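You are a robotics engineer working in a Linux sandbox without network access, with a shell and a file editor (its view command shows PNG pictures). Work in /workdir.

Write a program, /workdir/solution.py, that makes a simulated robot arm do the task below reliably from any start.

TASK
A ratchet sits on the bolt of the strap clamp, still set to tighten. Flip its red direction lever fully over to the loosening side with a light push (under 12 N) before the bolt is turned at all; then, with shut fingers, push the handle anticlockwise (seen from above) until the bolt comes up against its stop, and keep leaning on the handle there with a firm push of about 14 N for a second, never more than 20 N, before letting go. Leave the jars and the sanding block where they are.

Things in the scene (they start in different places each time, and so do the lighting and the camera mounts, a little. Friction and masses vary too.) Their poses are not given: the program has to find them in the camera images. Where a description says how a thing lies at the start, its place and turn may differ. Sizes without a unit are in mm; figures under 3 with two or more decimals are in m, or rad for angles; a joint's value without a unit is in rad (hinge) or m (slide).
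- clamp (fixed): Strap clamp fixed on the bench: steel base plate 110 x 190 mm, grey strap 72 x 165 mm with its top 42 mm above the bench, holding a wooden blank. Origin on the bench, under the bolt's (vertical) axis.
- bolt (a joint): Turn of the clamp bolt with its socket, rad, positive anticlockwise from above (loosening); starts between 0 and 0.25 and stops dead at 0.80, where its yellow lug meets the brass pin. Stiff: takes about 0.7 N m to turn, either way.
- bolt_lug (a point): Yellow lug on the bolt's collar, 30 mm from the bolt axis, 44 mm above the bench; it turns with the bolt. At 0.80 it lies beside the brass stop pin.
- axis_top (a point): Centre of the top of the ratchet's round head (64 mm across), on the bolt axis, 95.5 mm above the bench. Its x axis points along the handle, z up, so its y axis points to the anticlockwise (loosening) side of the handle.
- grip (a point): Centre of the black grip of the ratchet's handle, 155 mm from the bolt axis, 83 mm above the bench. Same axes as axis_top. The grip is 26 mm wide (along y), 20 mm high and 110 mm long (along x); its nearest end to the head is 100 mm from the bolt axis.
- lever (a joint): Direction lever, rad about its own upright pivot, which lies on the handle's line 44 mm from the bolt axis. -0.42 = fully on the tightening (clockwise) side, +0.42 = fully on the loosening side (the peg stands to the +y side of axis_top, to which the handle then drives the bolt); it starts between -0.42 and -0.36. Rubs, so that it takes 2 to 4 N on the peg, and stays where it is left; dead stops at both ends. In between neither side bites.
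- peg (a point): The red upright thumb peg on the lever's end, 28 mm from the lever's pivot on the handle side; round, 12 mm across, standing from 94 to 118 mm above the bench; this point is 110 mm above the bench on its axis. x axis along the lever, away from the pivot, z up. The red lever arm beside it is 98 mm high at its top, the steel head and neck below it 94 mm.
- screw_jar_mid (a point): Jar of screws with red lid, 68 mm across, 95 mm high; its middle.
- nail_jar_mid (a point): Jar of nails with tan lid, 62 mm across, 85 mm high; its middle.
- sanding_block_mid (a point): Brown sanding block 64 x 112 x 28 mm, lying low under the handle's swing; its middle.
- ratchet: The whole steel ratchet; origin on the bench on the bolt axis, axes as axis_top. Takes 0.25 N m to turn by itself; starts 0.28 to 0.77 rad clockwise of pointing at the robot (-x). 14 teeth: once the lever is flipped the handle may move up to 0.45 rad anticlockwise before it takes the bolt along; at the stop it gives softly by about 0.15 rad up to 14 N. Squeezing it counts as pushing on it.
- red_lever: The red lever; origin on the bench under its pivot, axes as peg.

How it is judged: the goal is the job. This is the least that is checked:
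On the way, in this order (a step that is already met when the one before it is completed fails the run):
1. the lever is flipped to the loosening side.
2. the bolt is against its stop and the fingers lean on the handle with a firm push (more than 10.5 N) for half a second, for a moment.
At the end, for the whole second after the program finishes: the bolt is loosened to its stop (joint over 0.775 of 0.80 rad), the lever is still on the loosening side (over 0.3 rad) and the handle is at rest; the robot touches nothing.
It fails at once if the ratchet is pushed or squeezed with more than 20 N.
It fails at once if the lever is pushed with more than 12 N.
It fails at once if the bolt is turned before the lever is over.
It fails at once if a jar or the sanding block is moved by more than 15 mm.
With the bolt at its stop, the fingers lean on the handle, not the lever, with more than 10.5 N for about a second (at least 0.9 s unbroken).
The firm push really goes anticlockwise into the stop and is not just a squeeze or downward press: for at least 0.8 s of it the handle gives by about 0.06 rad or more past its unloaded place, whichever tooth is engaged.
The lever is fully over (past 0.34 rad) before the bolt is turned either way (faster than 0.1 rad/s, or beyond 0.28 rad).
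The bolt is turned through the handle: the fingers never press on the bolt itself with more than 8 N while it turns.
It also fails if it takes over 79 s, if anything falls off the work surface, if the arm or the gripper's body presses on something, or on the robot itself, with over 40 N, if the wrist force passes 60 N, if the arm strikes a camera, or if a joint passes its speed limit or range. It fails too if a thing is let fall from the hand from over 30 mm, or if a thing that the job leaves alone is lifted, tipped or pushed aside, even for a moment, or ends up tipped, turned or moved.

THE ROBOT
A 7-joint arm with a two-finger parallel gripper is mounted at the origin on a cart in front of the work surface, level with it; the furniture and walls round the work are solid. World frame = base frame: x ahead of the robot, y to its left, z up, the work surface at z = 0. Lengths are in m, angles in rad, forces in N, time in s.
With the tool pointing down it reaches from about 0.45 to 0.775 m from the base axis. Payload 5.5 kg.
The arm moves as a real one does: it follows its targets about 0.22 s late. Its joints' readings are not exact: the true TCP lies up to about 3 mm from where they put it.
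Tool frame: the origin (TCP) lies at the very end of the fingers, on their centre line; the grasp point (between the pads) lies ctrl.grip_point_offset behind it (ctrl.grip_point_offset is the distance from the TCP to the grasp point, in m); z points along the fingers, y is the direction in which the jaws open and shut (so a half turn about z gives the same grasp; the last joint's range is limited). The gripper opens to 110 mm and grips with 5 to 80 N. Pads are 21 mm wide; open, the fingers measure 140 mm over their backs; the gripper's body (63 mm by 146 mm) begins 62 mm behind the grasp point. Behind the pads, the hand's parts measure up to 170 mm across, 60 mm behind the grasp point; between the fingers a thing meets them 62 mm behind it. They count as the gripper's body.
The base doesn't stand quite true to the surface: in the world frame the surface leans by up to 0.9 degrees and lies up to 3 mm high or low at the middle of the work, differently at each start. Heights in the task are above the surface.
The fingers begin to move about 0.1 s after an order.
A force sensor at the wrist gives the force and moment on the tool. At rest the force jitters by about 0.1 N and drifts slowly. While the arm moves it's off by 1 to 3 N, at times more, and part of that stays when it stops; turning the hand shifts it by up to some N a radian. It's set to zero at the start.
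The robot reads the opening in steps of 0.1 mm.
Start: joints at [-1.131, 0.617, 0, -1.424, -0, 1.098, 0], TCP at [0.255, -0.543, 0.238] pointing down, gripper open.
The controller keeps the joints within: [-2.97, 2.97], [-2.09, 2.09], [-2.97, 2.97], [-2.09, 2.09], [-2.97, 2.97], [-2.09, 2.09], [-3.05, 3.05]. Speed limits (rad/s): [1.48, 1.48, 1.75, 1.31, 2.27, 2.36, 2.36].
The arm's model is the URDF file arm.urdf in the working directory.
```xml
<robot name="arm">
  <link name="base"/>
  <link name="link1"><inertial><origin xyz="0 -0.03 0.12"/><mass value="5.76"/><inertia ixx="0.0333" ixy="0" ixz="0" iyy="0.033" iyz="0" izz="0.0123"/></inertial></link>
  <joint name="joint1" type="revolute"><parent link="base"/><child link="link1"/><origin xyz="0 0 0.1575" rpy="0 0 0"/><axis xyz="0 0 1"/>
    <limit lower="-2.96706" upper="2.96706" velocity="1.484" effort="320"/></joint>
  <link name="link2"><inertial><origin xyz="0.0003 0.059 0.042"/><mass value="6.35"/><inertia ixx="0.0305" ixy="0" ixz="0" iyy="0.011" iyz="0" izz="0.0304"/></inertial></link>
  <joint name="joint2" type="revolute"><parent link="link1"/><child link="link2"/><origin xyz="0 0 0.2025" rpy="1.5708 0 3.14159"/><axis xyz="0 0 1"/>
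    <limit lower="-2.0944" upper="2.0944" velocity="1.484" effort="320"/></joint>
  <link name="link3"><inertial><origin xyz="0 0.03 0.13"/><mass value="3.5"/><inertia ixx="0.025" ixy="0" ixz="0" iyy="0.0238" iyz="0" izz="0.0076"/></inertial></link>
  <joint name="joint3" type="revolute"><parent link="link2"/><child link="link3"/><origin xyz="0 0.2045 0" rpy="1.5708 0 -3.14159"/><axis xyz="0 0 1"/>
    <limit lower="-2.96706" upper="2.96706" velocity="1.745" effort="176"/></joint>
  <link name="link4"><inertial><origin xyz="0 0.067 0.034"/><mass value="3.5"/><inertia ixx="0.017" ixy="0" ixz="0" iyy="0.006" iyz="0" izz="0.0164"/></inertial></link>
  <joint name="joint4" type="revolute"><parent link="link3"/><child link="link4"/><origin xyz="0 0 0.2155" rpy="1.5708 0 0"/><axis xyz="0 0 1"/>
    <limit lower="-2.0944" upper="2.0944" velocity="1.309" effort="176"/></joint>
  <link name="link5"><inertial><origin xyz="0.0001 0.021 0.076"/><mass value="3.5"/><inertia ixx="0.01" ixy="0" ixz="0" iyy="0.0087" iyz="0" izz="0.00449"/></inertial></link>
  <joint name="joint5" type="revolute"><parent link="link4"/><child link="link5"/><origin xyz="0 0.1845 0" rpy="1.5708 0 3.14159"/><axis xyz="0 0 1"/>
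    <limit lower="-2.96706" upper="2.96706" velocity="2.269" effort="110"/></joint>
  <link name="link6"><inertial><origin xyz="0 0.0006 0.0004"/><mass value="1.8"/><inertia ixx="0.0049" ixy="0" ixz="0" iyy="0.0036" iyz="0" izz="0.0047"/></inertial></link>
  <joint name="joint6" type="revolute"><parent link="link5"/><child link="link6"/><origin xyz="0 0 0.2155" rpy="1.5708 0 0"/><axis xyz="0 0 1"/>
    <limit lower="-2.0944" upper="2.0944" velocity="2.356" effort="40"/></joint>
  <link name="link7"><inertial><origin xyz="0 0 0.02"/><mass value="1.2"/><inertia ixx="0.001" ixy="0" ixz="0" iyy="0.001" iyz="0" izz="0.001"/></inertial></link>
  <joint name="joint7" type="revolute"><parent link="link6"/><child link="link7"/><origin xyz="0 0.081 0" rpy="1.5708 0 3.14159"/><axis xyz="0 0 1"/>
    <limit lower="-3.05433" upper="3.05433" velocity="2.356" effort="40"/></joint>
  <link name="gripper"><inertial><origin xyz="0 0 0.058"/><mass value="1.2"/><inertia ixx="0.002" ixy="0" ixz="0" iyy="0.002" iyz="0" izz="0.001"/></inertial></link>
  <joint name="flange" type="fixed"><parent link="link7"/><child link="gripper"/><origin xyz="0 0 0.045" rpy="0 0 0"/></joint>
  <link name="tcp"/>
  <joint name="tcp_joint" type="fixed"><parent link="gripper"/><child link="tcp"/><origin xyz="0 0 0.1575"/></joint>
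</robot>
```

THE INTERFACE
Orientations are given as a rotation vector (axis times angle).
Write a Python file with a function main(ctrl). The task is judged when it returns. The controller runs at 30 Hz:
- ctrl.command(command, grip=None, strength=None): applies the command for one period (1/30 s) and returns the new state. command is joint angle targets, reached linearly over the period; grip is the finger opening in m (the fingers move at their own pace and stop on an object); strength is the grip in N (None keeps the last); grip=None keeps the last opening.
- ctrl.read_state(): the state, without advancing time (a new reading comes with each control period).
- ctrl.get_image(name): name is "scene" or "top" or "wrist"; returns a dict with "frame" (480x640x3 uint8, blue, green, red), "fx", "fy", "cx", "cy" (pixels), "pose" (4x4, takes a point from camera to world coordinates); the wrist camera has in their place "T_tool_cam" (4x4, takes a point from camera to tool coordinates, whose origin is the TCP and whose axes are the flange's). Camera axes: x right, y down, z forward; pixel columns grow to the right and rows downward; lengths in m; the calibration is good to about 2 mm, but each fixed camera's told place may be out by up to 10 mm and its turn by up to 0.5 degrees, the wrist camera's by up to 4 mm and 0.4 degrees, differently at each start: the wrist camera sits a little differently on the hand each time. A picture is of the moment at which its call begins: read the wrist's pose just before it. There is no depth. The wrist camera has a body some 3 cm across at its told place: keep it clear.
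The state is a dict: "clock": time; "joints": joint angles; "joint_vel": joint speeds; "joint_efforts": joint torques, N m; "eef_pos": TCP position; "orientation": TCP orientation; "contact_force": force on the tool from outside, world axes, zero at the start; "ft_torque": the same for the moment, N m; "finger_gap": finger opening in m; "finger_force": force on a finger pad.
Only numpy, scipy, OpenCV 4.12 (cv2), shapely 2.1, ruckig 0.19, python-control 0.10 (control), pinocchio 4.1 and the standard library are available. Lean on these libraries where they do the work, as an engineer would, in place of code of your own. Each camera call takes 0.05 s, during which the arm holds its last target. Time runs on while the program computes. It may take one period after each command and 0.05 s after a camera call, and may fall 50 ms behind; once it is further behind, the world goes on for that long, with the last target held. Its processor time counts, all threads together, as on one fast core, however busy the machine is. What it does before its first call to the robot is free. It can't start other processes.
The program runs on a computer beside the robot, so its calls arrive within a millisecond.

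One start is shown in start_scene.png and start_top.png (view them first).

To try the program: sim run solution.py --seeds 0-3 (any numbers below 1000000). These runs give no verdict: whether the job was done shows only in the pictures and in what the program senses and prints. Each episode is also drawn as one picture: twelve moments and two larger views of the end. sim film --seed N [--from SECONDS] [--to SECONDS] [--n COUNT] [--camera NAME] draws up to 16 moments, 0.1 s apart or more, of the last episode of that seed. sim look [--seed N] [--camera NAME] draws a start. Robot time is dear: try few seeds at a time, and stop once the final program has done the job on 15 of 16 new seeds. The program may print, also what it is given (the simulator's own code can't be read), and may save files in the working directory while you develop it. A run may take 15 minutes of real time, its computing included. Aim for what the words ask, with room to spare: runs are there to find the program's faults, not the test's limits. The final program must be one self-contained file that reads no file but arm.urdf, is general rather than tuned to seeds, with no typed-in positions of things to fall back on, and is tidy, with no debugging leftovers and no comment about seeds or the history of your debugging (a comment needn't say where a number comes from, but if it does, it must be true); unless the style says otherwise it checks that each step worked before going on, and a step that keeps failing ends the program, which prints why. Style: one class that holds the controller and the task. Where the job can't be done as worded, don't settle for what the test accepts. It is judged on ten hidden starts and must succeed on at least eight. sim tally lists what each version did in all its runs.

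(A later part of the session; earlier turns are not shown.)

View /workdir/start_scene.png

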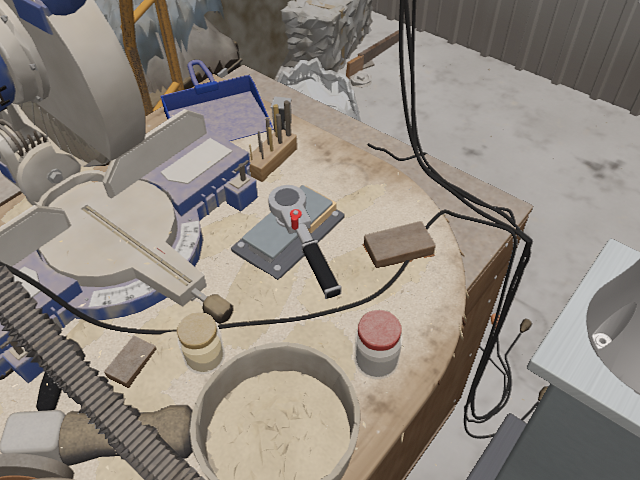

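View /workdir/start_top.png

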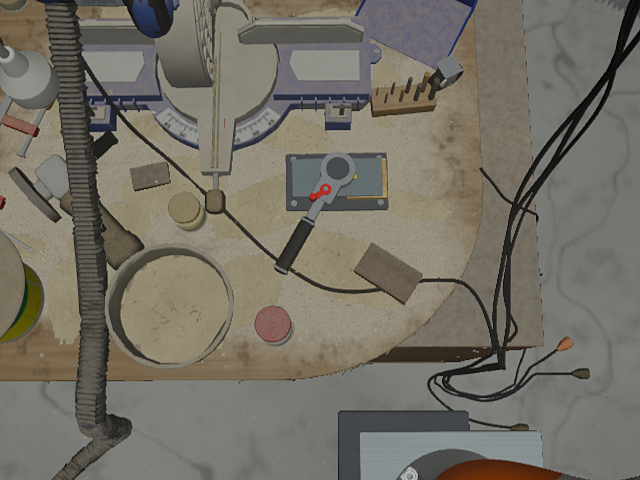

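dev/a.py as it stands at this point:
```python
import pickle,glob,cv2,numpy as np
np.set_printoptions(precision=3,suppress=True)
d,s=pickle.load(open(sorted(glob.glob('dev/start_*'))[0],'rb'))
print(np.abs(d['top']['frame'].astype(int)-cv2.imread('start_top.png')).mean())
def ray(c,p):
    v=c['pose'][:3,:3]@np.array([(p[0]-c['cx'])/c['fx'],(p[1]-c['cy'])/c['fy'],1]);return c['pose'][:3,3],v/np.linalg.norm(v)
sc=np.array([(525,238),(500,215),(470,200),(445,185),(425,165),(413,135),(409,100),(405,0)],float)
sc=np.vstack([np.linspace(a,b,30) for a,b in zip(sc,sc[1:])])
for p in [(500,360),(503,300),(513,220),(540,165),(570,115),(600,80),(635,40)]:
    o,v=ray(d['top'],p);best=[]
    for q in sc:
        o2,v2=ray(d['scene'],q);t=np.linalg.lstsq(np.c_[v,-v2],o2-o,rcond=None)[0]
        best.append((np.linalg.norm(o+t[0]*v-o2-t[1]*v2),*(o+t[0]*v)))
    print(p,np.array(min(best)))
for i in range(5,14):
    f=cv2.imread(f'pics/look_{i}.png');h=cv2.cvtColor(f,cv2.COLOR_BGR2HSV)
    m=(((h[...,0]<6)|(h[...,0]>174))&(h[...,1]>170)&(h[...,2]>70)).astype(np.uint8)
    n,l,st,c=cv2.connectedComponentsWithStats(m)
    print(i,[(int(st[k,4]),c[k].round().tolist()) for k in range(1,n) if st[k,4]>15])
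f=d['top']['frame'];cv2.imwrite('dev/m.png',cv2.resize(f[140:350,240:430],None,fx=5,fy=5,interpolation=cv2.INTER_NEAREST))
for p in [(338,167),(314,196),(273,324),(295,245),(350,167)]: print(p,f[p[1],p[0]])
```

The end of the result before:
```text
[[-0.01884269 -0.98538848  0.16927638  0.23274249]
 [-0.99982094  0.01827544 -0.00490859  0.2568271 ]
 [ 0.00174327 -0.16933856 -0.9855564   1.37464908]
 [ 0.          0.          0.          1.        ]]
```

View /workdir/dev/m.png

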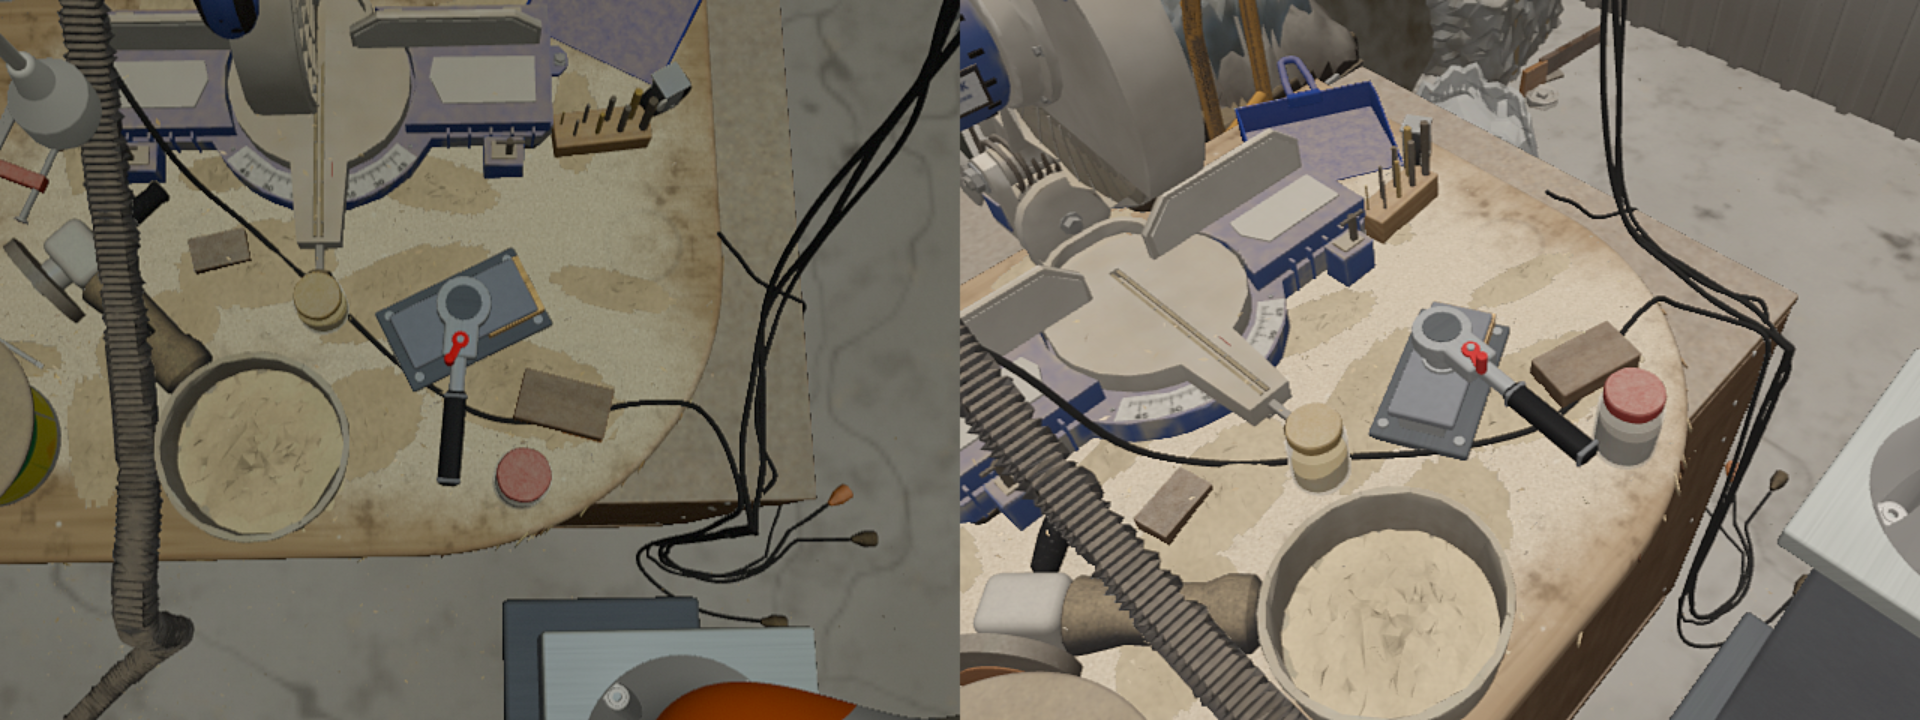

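```bash
cd /workdir; cat > dev/a.py <<'E'
import pickle,glob,cv2,numpy as np
np.set_printoptions(precision=3,suppress=True)
d,s=pickle.load(open(sorted(glob.glob('dev/start_*'))[0],'rb'))
def ray(c,p):
    v=c['pose'][:3,:3]@np.array([(p[0]-c['cx'])/c['fx'],(p[1]-c['cy'])/c['fy'],1]);return c['pose'][:3,3],v/np.linalg.norm(v)
def tri(p,sc):
    sc=(np.array(sc,float)-[960,0])/1.5
    if len(sc)>1: sc=np.vstack([np.linspace(a,b,30) for a,b in zip(sc,sc[1:])])
    o,v=ray(d['top'],np.array(p)/1.5);best=[]
    for q in sc:
        o2,v2=ray(d['scene'],q);t=np.linalg.lstsq(np.c_[v,-v2],o2-o,rcond=None)[0]
        best.append((np.linalg.norm(o+t[0]*v-o2-t[1]*v2),*(o+t[0]*v)))
    print(p,np.array(min(best)))
for p in [(750,480),(755,400),(770,300),(810,220),(860,150),(920,90),(950,20)]: tri(p,[(1785,345),(1740,305),(1680,275),(1635,230),(1615,180),(1610,100),(1612,0)])
tri((463,301),[(1442,326)]);tri((524,474),[(1635,389)]);tri((317,295),[(1314,427)])
def onz(c,p,z):
    o,v=ray(c,p);return o+v*(z-o[2])/v[2]
for z in (.05,.07,.09,.11):
  for c,P in (('top',np.array([(254,353),(348,445),(254,541),(160,445)])/1.5),('scene',(np.array([(1390,489),(1515,610),(1262,600),(1300,520),(1480,525),(1290,690)])-[960,0])/1.5)):
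    X=np.array([onz(d[c],p,z)[:2] for p in P]);a=np.linalg.lstsq(np.c_[2*X,np.ones(len(X))],(X**2).sum(1),rcond=None)[0];print(z,c,a[:2],np.sqrt(a[2]+a[:2]@a[:2]))
tri((120,300),[(960,345),(1100,490),(1250,690)]);tri((135,500),[(960,345),(1100,490),(1280,720)])
E
python3 dev/a.py
cat > dev/base.py <<'E'
import numpy as np, pinocchio as pin, cv2, pickle, time
from scipy.spatial.transform import Rotation as Rot
from ruckig import Ruckig, InputParameter, Trajectory
DT=1/30
class Base:
    def __init__(s,ctrl):
        s.ctrl=ctrl; s.model=pin.buildModelFromUrdf('arm.urdf'); s.data=s.model.createData(); s.tcp=s.model.getFrameId('tcp')
        s.state=ctrl.read_state(); s.q=np.array(s.state['joints']); s.log=[]; s.shots=[]
    def ik(s,p,R,q):
        q=q.copy(); free=[0,1,3,4,5,6]
        for _ in range(60):
            pin.framesForwardKinematics(s.model,s.data,q); M=s.data.oMf[s.tcp]
            e=np.r_[p-M.translation,pin.log3(R@M.rotation.T)]
            if np.abs(e).max()<1e-6: return q
            J=pin.computeFrameJacobian(s.model,s.data,q,s.tcp,pin.LOCAL_WORLD_ALIGNED)[:,free]
            dq=np.linalg.solve(J.T@J+1e-6*np.eye(6),J.T@e); q[free]+=dq*min(1,.3/np.abs(dq).max())
        raise RuntimeError('ik')
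    def send(s,q):
        s.q=q; s.state=s.ctrl.command(q,grip=0.,strength=60); s.log.append((q,s.state))
    def wait(s,t):
        for _ in range(round(t/DT)): s.send(s.q)
    def movej(s,q,v=.7):
        i=InputParameter(7); i.current_position=s.q; i.target_position=q; i.max_velocity=s.model.velocityLimit*v; i.max_acceleration=[2.5]*7; i.max_jerk=[12]*7
        t=Trajectory(7); Ruckig(7).calculate(i,t)
        for k in np.arange(DT,t.duration+DT,DT): s.send(np.array(t.at_time(min(k,t.duration))[0]))
    def down(s,yaw): 
        c,n=np.cos(yaw),np.sin(yaw); return np.array([[c,n,0],[n,-c,0],[0,0,-1.]])
    def shot(s,*names):
        st=s.ctrl.read_state(); s.shots.append((st,{n:s.ctrl.get_image(n) for n in names}))
E
cat dev/base.py > dev/p1.py; cat >> dev/p1.py <<'E'
def main(ctrl):
    s=Base(ctrl); s.shot('top','scene'); c=s.shots[0][1]['top']
    h=cv2.cvtColor(c['frame'],cv2.COLOR_BGR2HSV)
    m=(((h[...,0]<6)|(h[...,0]>174))&(h[...,1]>170)&(h[...,2]>70)).astype(np.uint8)
    n,l,st,ce=cv2.connectedComponentsWithStats(m); p=ce[1+np.argmax(st[1:,4])]
    v=c['pose'][:3,:3]@np.array([(p[0]-c['cx'])/c['fx'],(p[1]-c['cy'])/c['fy'],1]);o=c['pose'][:3,3];L=o+v*(.1-o[2])/v[2];print(L)
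    yaw=np.pi-.1
    q0=s.q.copy(); q0[0]=.2
    for d,dy in (((-.03,0,.13),0),((-.07,.05,.09),0),((-.03,-.05,.09),0),((0,0,.06),1.2),((-.015,.035,.045),0)):
        s.movej(s.ik(L+d,s.down(yaw+dy),q0)); q0=s.q; s.wait(.7); s.shot('wrist','scene','top')
    pickle.dump((s.shots,s.log),open('dev/p1.pk','wb'))
E
sim run dev/p1.py --seeds 0
```

```text
(750, 480) [ 0.     0.316 -0.087 -0.023]
(755, 400) [ 0.     0.415 -0.102 -0.032]
(770, 300) [ 0.     0.534 -0.118  0.005]
(810, 220) [ 0.001  0.593 -0.13   0.146]
(860, 150) [ 0.01   0.636 -0.154  0.248]
(920, 90) [ 0.039  0.726 -0.248  0.188]
(950, 20) [ 0.097  0.82  -0.301  0.16 ]
(463, 301) [0.003 0.516 0.257 0.108]
(524, 474) [0.008 0.32  0.193 0.109]
(317, 295) [0.002 0.529 0.424 0.096]
0.05 top [0.362 0.502] 0.10883801087274445
0.05 scene [0.378 0.488] 0.11051161419998155
0.07 top [0.36  0.498] 0.10719473776242315
0.07 scene [0.371 0.493] 0.10755423082699041
0.09 top [0.358 0.495] 0.10555146465210355
0.09 scene [0.363 0.499] 0.104596847454002
0.11 top [0.356 0.491] 0.10390819154178116
0.11 scene [0.356 0.505] 0.10163946408101467
(120, 300) [0.    0.505 0.619 0.192]
(135, 500) [0.042 0.297 0.608 0.152]
seed 0: ran (12.45 s)
  peaks (forces smoothed over 0.04 s; joint_speed as a share of its limit): {'wrist_N': 3.19, 'joint_speed': 0.7}
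  printed:
    [0.56894519 0.18078203 0.1       ]
seed 0 drawn, picture: /workdir/pics/film_3_0.png
1 run
```

```bash
cd /workdir; python3 -c "
import pickle,glob,cv2,numpy as np
np.set_printoptions(precision=3,suppress=True,linewidth=150)
sh,log=pickle.load(open('dev/p1.pk','rb'))
im=[s[1]['wrist']['frame'] for s in sh[1:]]+[cv2.resize(sh[-1][1]['scene']['frame'][20:260,160:480],None,fx=2,fy=2)]
cv2.imwrite('dev/m.png',np.vstack([np.hstack(im[:3]),np.hstack(im[3:])]))
for q,s in log[::5]: print(round(s['clock'],2),q[[0,1,6]],s['joints'][[0,1,6]],s['contact_force'],s['finger_gap'],s['finger_force'])
"
```

View /workdir/dev/m.png

View /workdir/pics/film_3_0.png

```text
0.13 [-1.131  0.617  0.   ] [-1.131  0.617  0.   ] [-0.085 -0.111  0.093] 0.11055000000000001 0.0
0.3 [-1.115  0.613  0.015] [-1.13   0.617  0.001] [-0.911 -0.781  0.256] 0.08459 0.0
0.47 [-1.04   0.608  0.055] [-1.113  0.614  0.015] [-2.566 -1.197 -0.45 ] 0.01694 0.0
0.63 [-0.9    0.603  0.095] [-1.048  0.609  0.047] [-3.43  -0.646 -0.842] 0.00055 0.0
0.8 [-0.728  0.598  0.136] [-0.925  0.604  0.086] [-1.878 -1.573 -1.317] 0.00044 0.0
0.97 [-0.555  0.593  0.176] [-0.766  0.599  0.126] [-1.458 -2.436 -1.57 ] 0.00044 0.0
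1.13 [-0.382  0.588  0.217] [-0.596  0.595  0.167] [ 1.724  0.272 -0.596] 0.00044 0.0
1.3 [-0.208  0.583  0.258] [-0.424  0.59   0.207] [-1.159 -0.806 -0.517] 0.00044 0.0
1.47 [-0.035  0.579  0.298] [-0.251  0.585  0.248] [ 1.264 -0.481 -0.68 ] 0.00044 0.0
1.63 [0.133 0.574 0.339] [-0.078  0.58   0.288] [1.48  0.104 1.685] 0.00044 0.0
1.8 [0.259 0.569 0.379] [0.088 0.575 0.329] [-0.701  2.718 -0.624] 0.00044 0.0
1.97 [0.316 0.564 0.416] [0.219 0.57  0.369] [ 0.604  1.993 -0.451] 0.00044 0.0
2.13 [0.324 0.561 0.424] [0.291 0.565 0.404] [-1.616  2.575  0.135] 0.00044 0.0
2.3 [0.324 0.561 0.424] [0.316 0.562 0.418] [-1.13   1.373  0.162] 0.00044 0.0
2.47 [0.324 0.561 0.424] [0.322 0.561 0.422] [-0.625  0.222 -0.202] 0.00044 0.0
2.63 [0.324 0.561 0.424] [0.323 0.561 0.423] [-0.412 -0.081 -0.258] 0.00044 0.0
2.8 [0.324 0.561 0.424] [0.324 0.561 0.424] [-0.267 -0.2   -0.357] 0.00044 0.0
3.12 [0.328 0.563 0.428] [0.324 0.561 0.424] [-0.069 -0.416 -0.161] 0.00044 0.0
3.28 [0.368 0.567 0.468] [0.331 0.563 0.431] [ 0.551 -1.482  0.608] 0.00044 0.0
3.45 [0.418 0.572 0.518] [0.363 0.567 0.463] [-0.556 -0.501  1.343] 0.00044 0.0
3.62 [0.433 0.576 0.533] [0.404 0.571 0.504] [-1.665  0.487 -1.776] 0.00044 0.0
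3.78 [0.433 0.576 0.533] [0.426 0.575 0.525] [-0.957  0.093 -0.138] 0.00044 0.0
3.95 [0.433 0.576 0.533] [0.431 0.576 0.531] [-0.927  0.278 -0.298] 0.00044 0.0
4.12 [0.433 0.576 0.533] [0.433 0.576 0.533] [-0.61   0.052 -0.05 ] 0.00044 0.0
4.28 [0.433 0.576 0.533] [0.433 0.576 0.533] [-0.51   0.205 -0.159] 0.00044 0.0
4.6 [0.431 0.577 0.531] [0.433 0.576 0.533] [-0.535  0.278 -0.173] 0.00044 0.0
4.77 [0.396 0.579 0.496] [0.429 0.577 0.529] [-1.676  0.556 -0.108] 0.00044 0.0
4.93 [0.321 0.581 0.421] [0.398 0.579 0.498] [-0.521  2.632  0.122] 0.00044 0.0
5.1 [0.255 0.583 0.355] [0.336 0.581 0.435] [-1.779  0.287 -1.311] 0.00044 0.0
5.27 [0.238 0.585 0.338] [0.276 0.583 0.376] [ 0.677 -2.876 -0.061] 0.00044 0.0
5.43 [0.238 0.585 0.338] [0.248 0.584 0.348] [-0.335 -1.255 -0.277] 0.00044 0.0
5.6 [0.238 0.585 0.338] [0.24  0.585 0.34 ] [-0.783 -0.172 -0.044] 0.00044 0.0
5.77 [0.238 0.585 0.338] [0.239 0.585 0.339] [-0.47  -0.168 -0.236] 0.00044 0.0
5.93 [0.238 0.585 0.338] [0.238 0.585 0.338] [-0.436  0.144 -0.265] 0.00044 0.0
6.25 [0.239 0.586 0.337] [0.238 0.585 0.338] [-0.539  0.08  -0.247] 0.00044 0.0
6.42 [0.246 0.598 0.313] [0.239 0.587 0.336] [-1.368 -0.291 -0.187] 0.00044 0.0
6.58 [0.254 0.613 0.224] [0.245 0.597 0.311] [-1.252 -0.453 -0.164] 0.00044 0.0
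6.75 [0.262 0.628 0.066] [0.253 0.61  0.234] [-0.758 -0.449  0.103] 0.00044 0.0
6.92 [ 0.27   0.643 -0.154] [0.26  0.624 0.092] [-1.815 -0.015  0.643] 0.00044 0.0
7.08 [ 0.278  0.657 -0.39 ] [ 0.268  0.639 -0.109] [-0.573 -0.171  0.326] 0.00044 0.0
7.25 [ 0.286  0.672 -0.589] [ 0.276  0.654 -0.332] [-1.154 -0.184 -1.094] 0.00044 0.0
7.42 [ 0.295  0.687 -0.721] [ 0.285  0.669 -0.532] [-1.709 -0.331  0.295] 0.00044 0.0
7.58 [ 0.303  0.702 -0.783] [ 0.293  0.683 -0.676] [ 0.196 -0.536 -0.805] 0.00044 0.0
7.75 [ 0.308  0.709 -0.792] [ 0.301  0.698 -0.755] [-0.95  -0.26   0.036] 0.00044 0.0
7.92 [ 0.308  0.709 -0.792] [ 0.306  0.706 -0.783] [-0.482  0.509  0.058] 0.00044 0.0
8.08 [ 0.308  0.709 -0.792] [ 0.307  0.708 -0.79 ] [-0.396 -0.281 -0.022] 0.00044 0.0
8.25 [ 0.308  0.709 -0.792] [ 0.308  0.709 -0.792] [-0.629 -0.684  0.185] 0.00044 0.0
8.42 [ 0.308  0.709 -0.792] [ 0.308  0.709 -0.792] [-0.703 -0.613  0.144] 0.00044 0.0
8.73 [ 0.309  0.71  -0.79 ] [ 0.308  0.709 -0.792] [-0.501 -0.667  0.298] 0.00044 0.0
8.9 [ 0.316  0.712 -0.755] [ 0.31   0.71  -0.788] [-0.664 -1.083 -0.159] 0.00044 0.0
9.07 [ 0.323  0.713 -0.652] [ 0.315  0.711 -0.754] [-1.228 -1.313  0.149] 0.00044 0.0
9.23 [ 0.33   0.715 -0.481] [ 0.322  0.713 -0.665] [-0.901 -0.441 -0.466] 0.00044 0.0
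9.4 [ 0.337  0.717 -0.246] [ 0.329  0.715 -0.509] [-1.803 -0.864  0.81 ] 0.00044 0.0
9.57 [0.344 0.719 0.007] [ 0.336  0.716 -0.294] [-0.269 -0.806  0.048] 0.00044 0.0
9.73 [0.351 0.72  0.223] [ 0.342  0.718 -0.055] [-0.522 -0.426 -0.296] 0.00044 0.0
9.9 [0.358 0.722 0.373] [0.349 0.72  0.162] [-1.423  0.301 -0.379] 0.00044 0.0
10.07 [0.365 0.724 0.452] [0.356 0.722 0.324] [-0.29   0.403 -0.766] 0.00044 0.0
10.23 [0.371 0.726 0.471] [0.363 0.724 0.42 ] [-1.295  0.348 -0.029] 0.00044 0.0
10.4 [0.371 0.726 0.471] [0.369 0.725 0.458] [-0.88   0.499 -0.054] 0.00044 0.0
10.57 [0.371 0.726 0.471] [0.371 0.726 0.468] [-0.698 -0.069 -0.037] 0.00044 0.0
10.73 [0.371 0.726 0.471] [0.371 0.726 0.471] [-0.512 -0.137 -0.043] 0.00044 0.0
10.9 [0.371 0.726 0.471] [0.371 0.726 0.471] [-0.5    0.064  0.25 ] 0.00044 0.0
```

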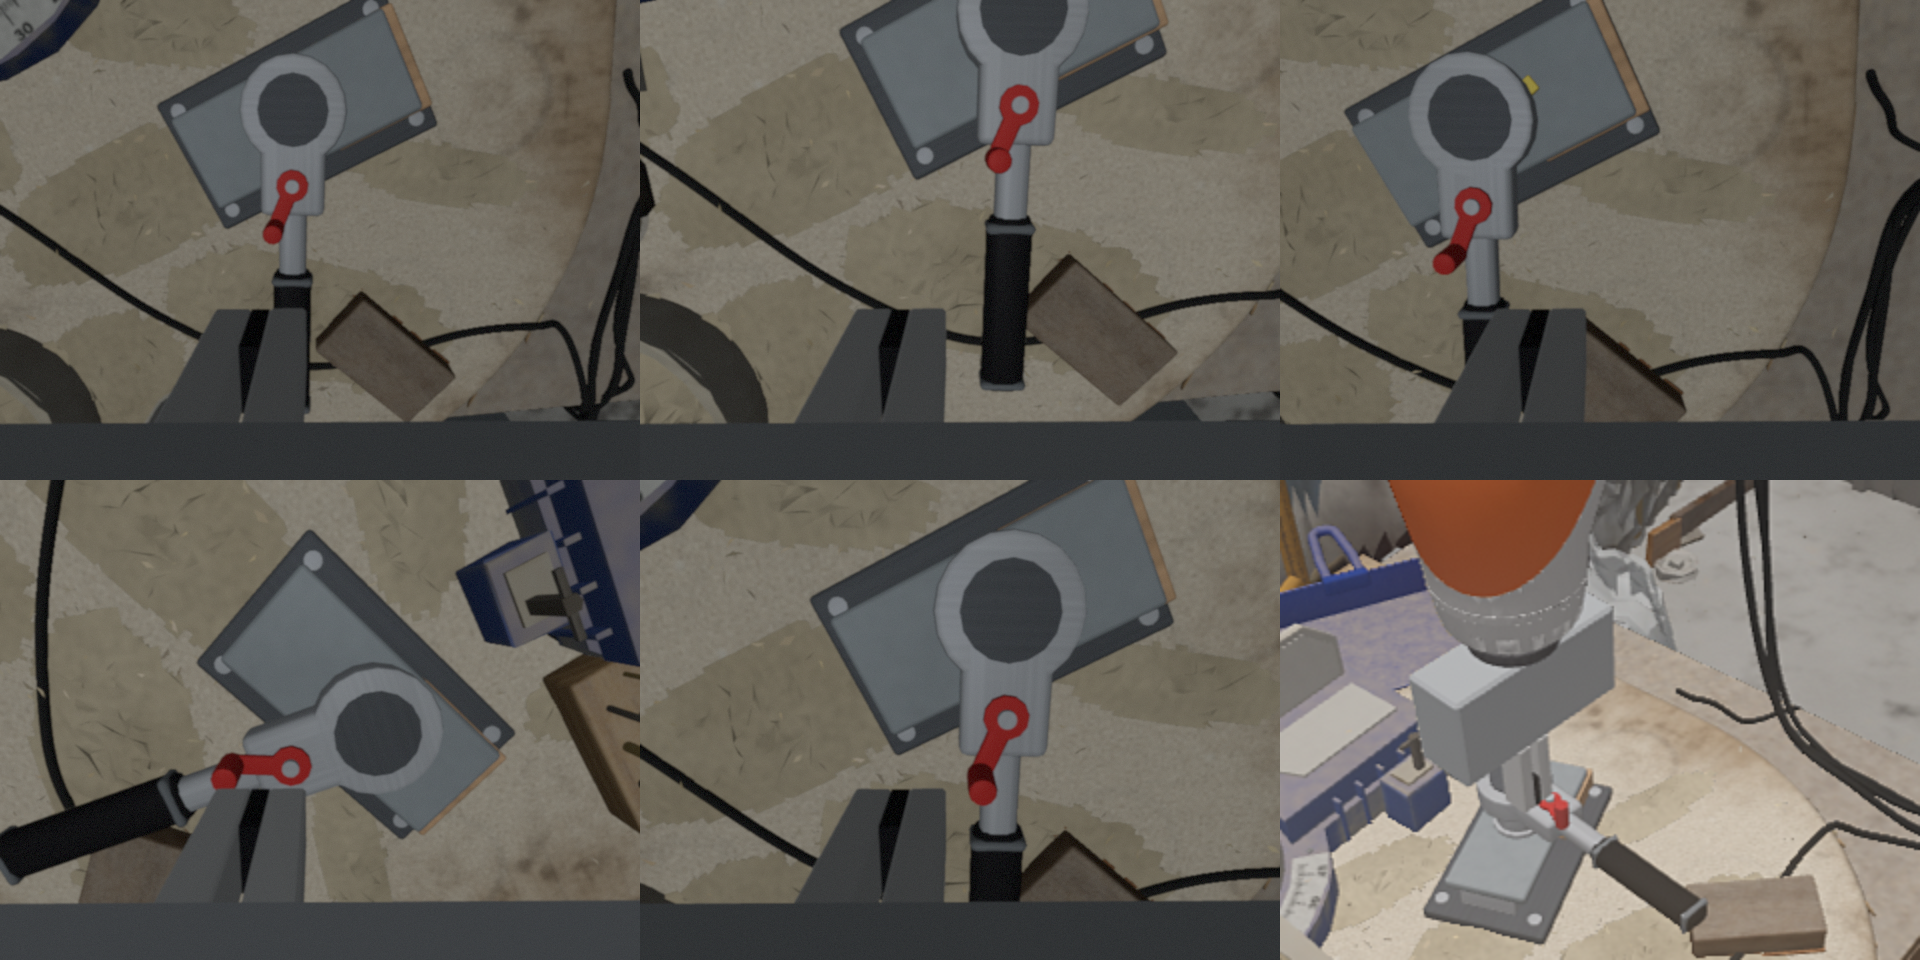

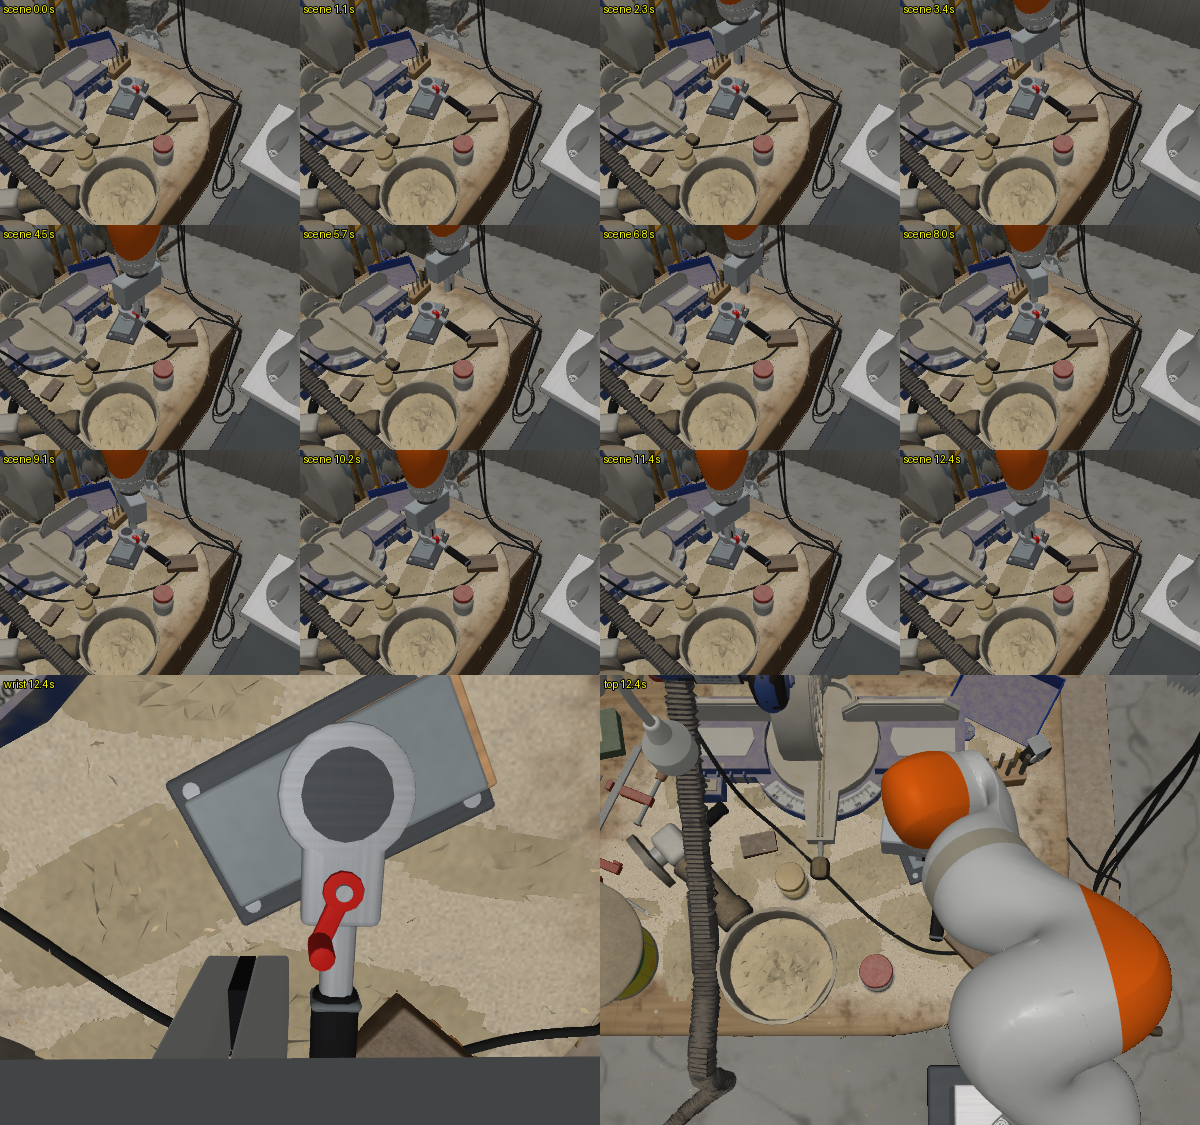

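```bash
cd /workdir; cat > dev/b.py <<'E'
import pickle,glob,cv2,numpy as np
from scipy.spatial.transform import Rotation as Rot
from scipy.optimize import least_squares
np.set_printoptions(precision=4,suppress=True,linewidth=150)
sh,log=pickle.load(open('dev/p1.pk','rb'))
def cam(st,c):
    T=np.eye(4);T[:3,:3]=Rot.from_rotvec(st['orientation']).as_matrix();T[:3,3]=st['eef_pos'];return T,T@c['T_tool_cam']
def plan(c,P,ctr,half,res):
    K=np.array([[c['fx'],0,c['cx']],[0,c['fy'],c['cy']],[0,0,1]])
    H=K@P[:3,:3].T@np.c_[[res,0,0],[0,res,0],ctr-[half,half,0]-P[:3,3]];n=round(2*half/res)+1
    return cv2.warpPerspective(c['frame'],H,(n,n),flags=cv2.INTER_LINEAR|cv2.WARP_INVERSE_MAP)
obs=[];ims=[]
ctr=np.array([.59,.18,.0955]);res=.00025;half=.08
for st,d in sh[1:]:
    c=d['wrist'];T,P=cam(st,c);im=plan(c,P,ctr,half,res);ims.append(im)
    f=im.astype(float);red=((f[...,2]>1.8*f[...,1])&(f[...,2]>30)).astype(np.uint8)
    cs,h=cv2.findContours(red,cv2.RETR_CCOMP,cv2.CHAIN_APPROX_NONE)
    hole=max([k for k,hh in zip(cs,h[0]) if hh[3]>=0],key=cv2.contourArea);e=cv2.fitEllipse(hole)
    g=cv2.GaussianBlur(im[...,1],(0,0),1.5)
    ci=cv2.HoughCircles(g,cv2.HOUGH_GRADIENT,1,500,param1=20,param2=10,minRadius=80,maxRadius=96)[0,0]
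    x,y=int(ci[0]),int(ci[1]);lo=g[y,x];hi=g[y+108,x]
    n,l=cv2.connectedComponents((g<(int(lo)+int(hi))/2).astype(np.uint8));m=(l==l[y,x]).astype(np.uint8)
    e2=cv2.fitEllipse(max(cv2.findContours(m,0,1)[0],key=len))
    w=lambda p:ctr+[p[0]*res-half,p[1]*res-half,0]
    print(lo,hi,w(e2[0]),np.array(e2[1])*res,w(e[0]),np.array(e[1])*res,P[2,3])
    obs.append((T,P,w(e2[0]),w(e[0]),np.mean(e2[1])*res))
del obs[1]
def r(x):
    o=[]
    for T,P,a,b,D in obs:
        c=P[:3,3];d=T[:3,:3]@[x[6],x[7],0]
        for p,X in((a,x[:3]),(b,x[3:6])):
            v=p-c;o+=list((c+d+v*(X[2]-c[2])/v[2]-X)[:2])
    return np.array(o)*1e3
s=least_squares(r,[.6,.18,.095,.56,.18,.1,0,0]);print(s.x,s.fun,np.linalg.norm(s.x[:2]-s.x[3:5]),[D*(P[2,3]-s.x[2])/(P[2,3]-.0955) for T,P,a,b,D in obs])
d=sh[0][1]['top'];t=plan(d,d['pose'],np.array([.48,.3,.09]),.32,.001)
cv2.imwrite('dev/m.png',np.vstack([np.hstack(ims[:3]),np.hstack(ims[3:]+[t])]))
E
python3 dev/b.py
```

View /workdir/dev/m.png

```text
60 122 [0.6139 0.1664 0.0955] [0.0412 0.0412] [0.5694 0.1722 0.0955] [0.0092 0.0095] 0.36725104187035795
58 127 [0.6122 0.1795 0.0955] [0.1477 0.1625] [0.5705 0.1708 0.0955] [0.009  0.0094] 0.32726787669519697
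59 118 [0.6136 0.1667 0.0955] [0.0412 0.0414] [0.5689 0.1737 0.0955] [0.0092 0.0097] 0.3272473674691414
58 123 [0.6171 0.1653 0.0955] [0.0414 0.0415] [0.5721 0.1689 0.0955] [0.0092 0.0098] 0.29725478355835344
58 125 [0.6139 0.1662 0.0955] [0.0413 0.0415] [0.5686 0.1711 0.0955] [0.0091 0.0095] 0.28225209780701155
[ 0.6161  0.1684  0.0964  0.5725  0.1738  0.1019 -0.0021  0.0023] [ 0.078  -0.0208  0.0537  0.0137 -0.2083  0.0483 -0.2554  0.0336 -0.0258  0.0282  0.0258 -0.0282  0.156  -0.0557  0.1759 -0.0191] 0.043949210104950655 [np.float64(0.041032660448409815), np.float64(0.041117277097187044), np.float64(0.04128609647807027), np.float64(0.041198187334925286)]
```

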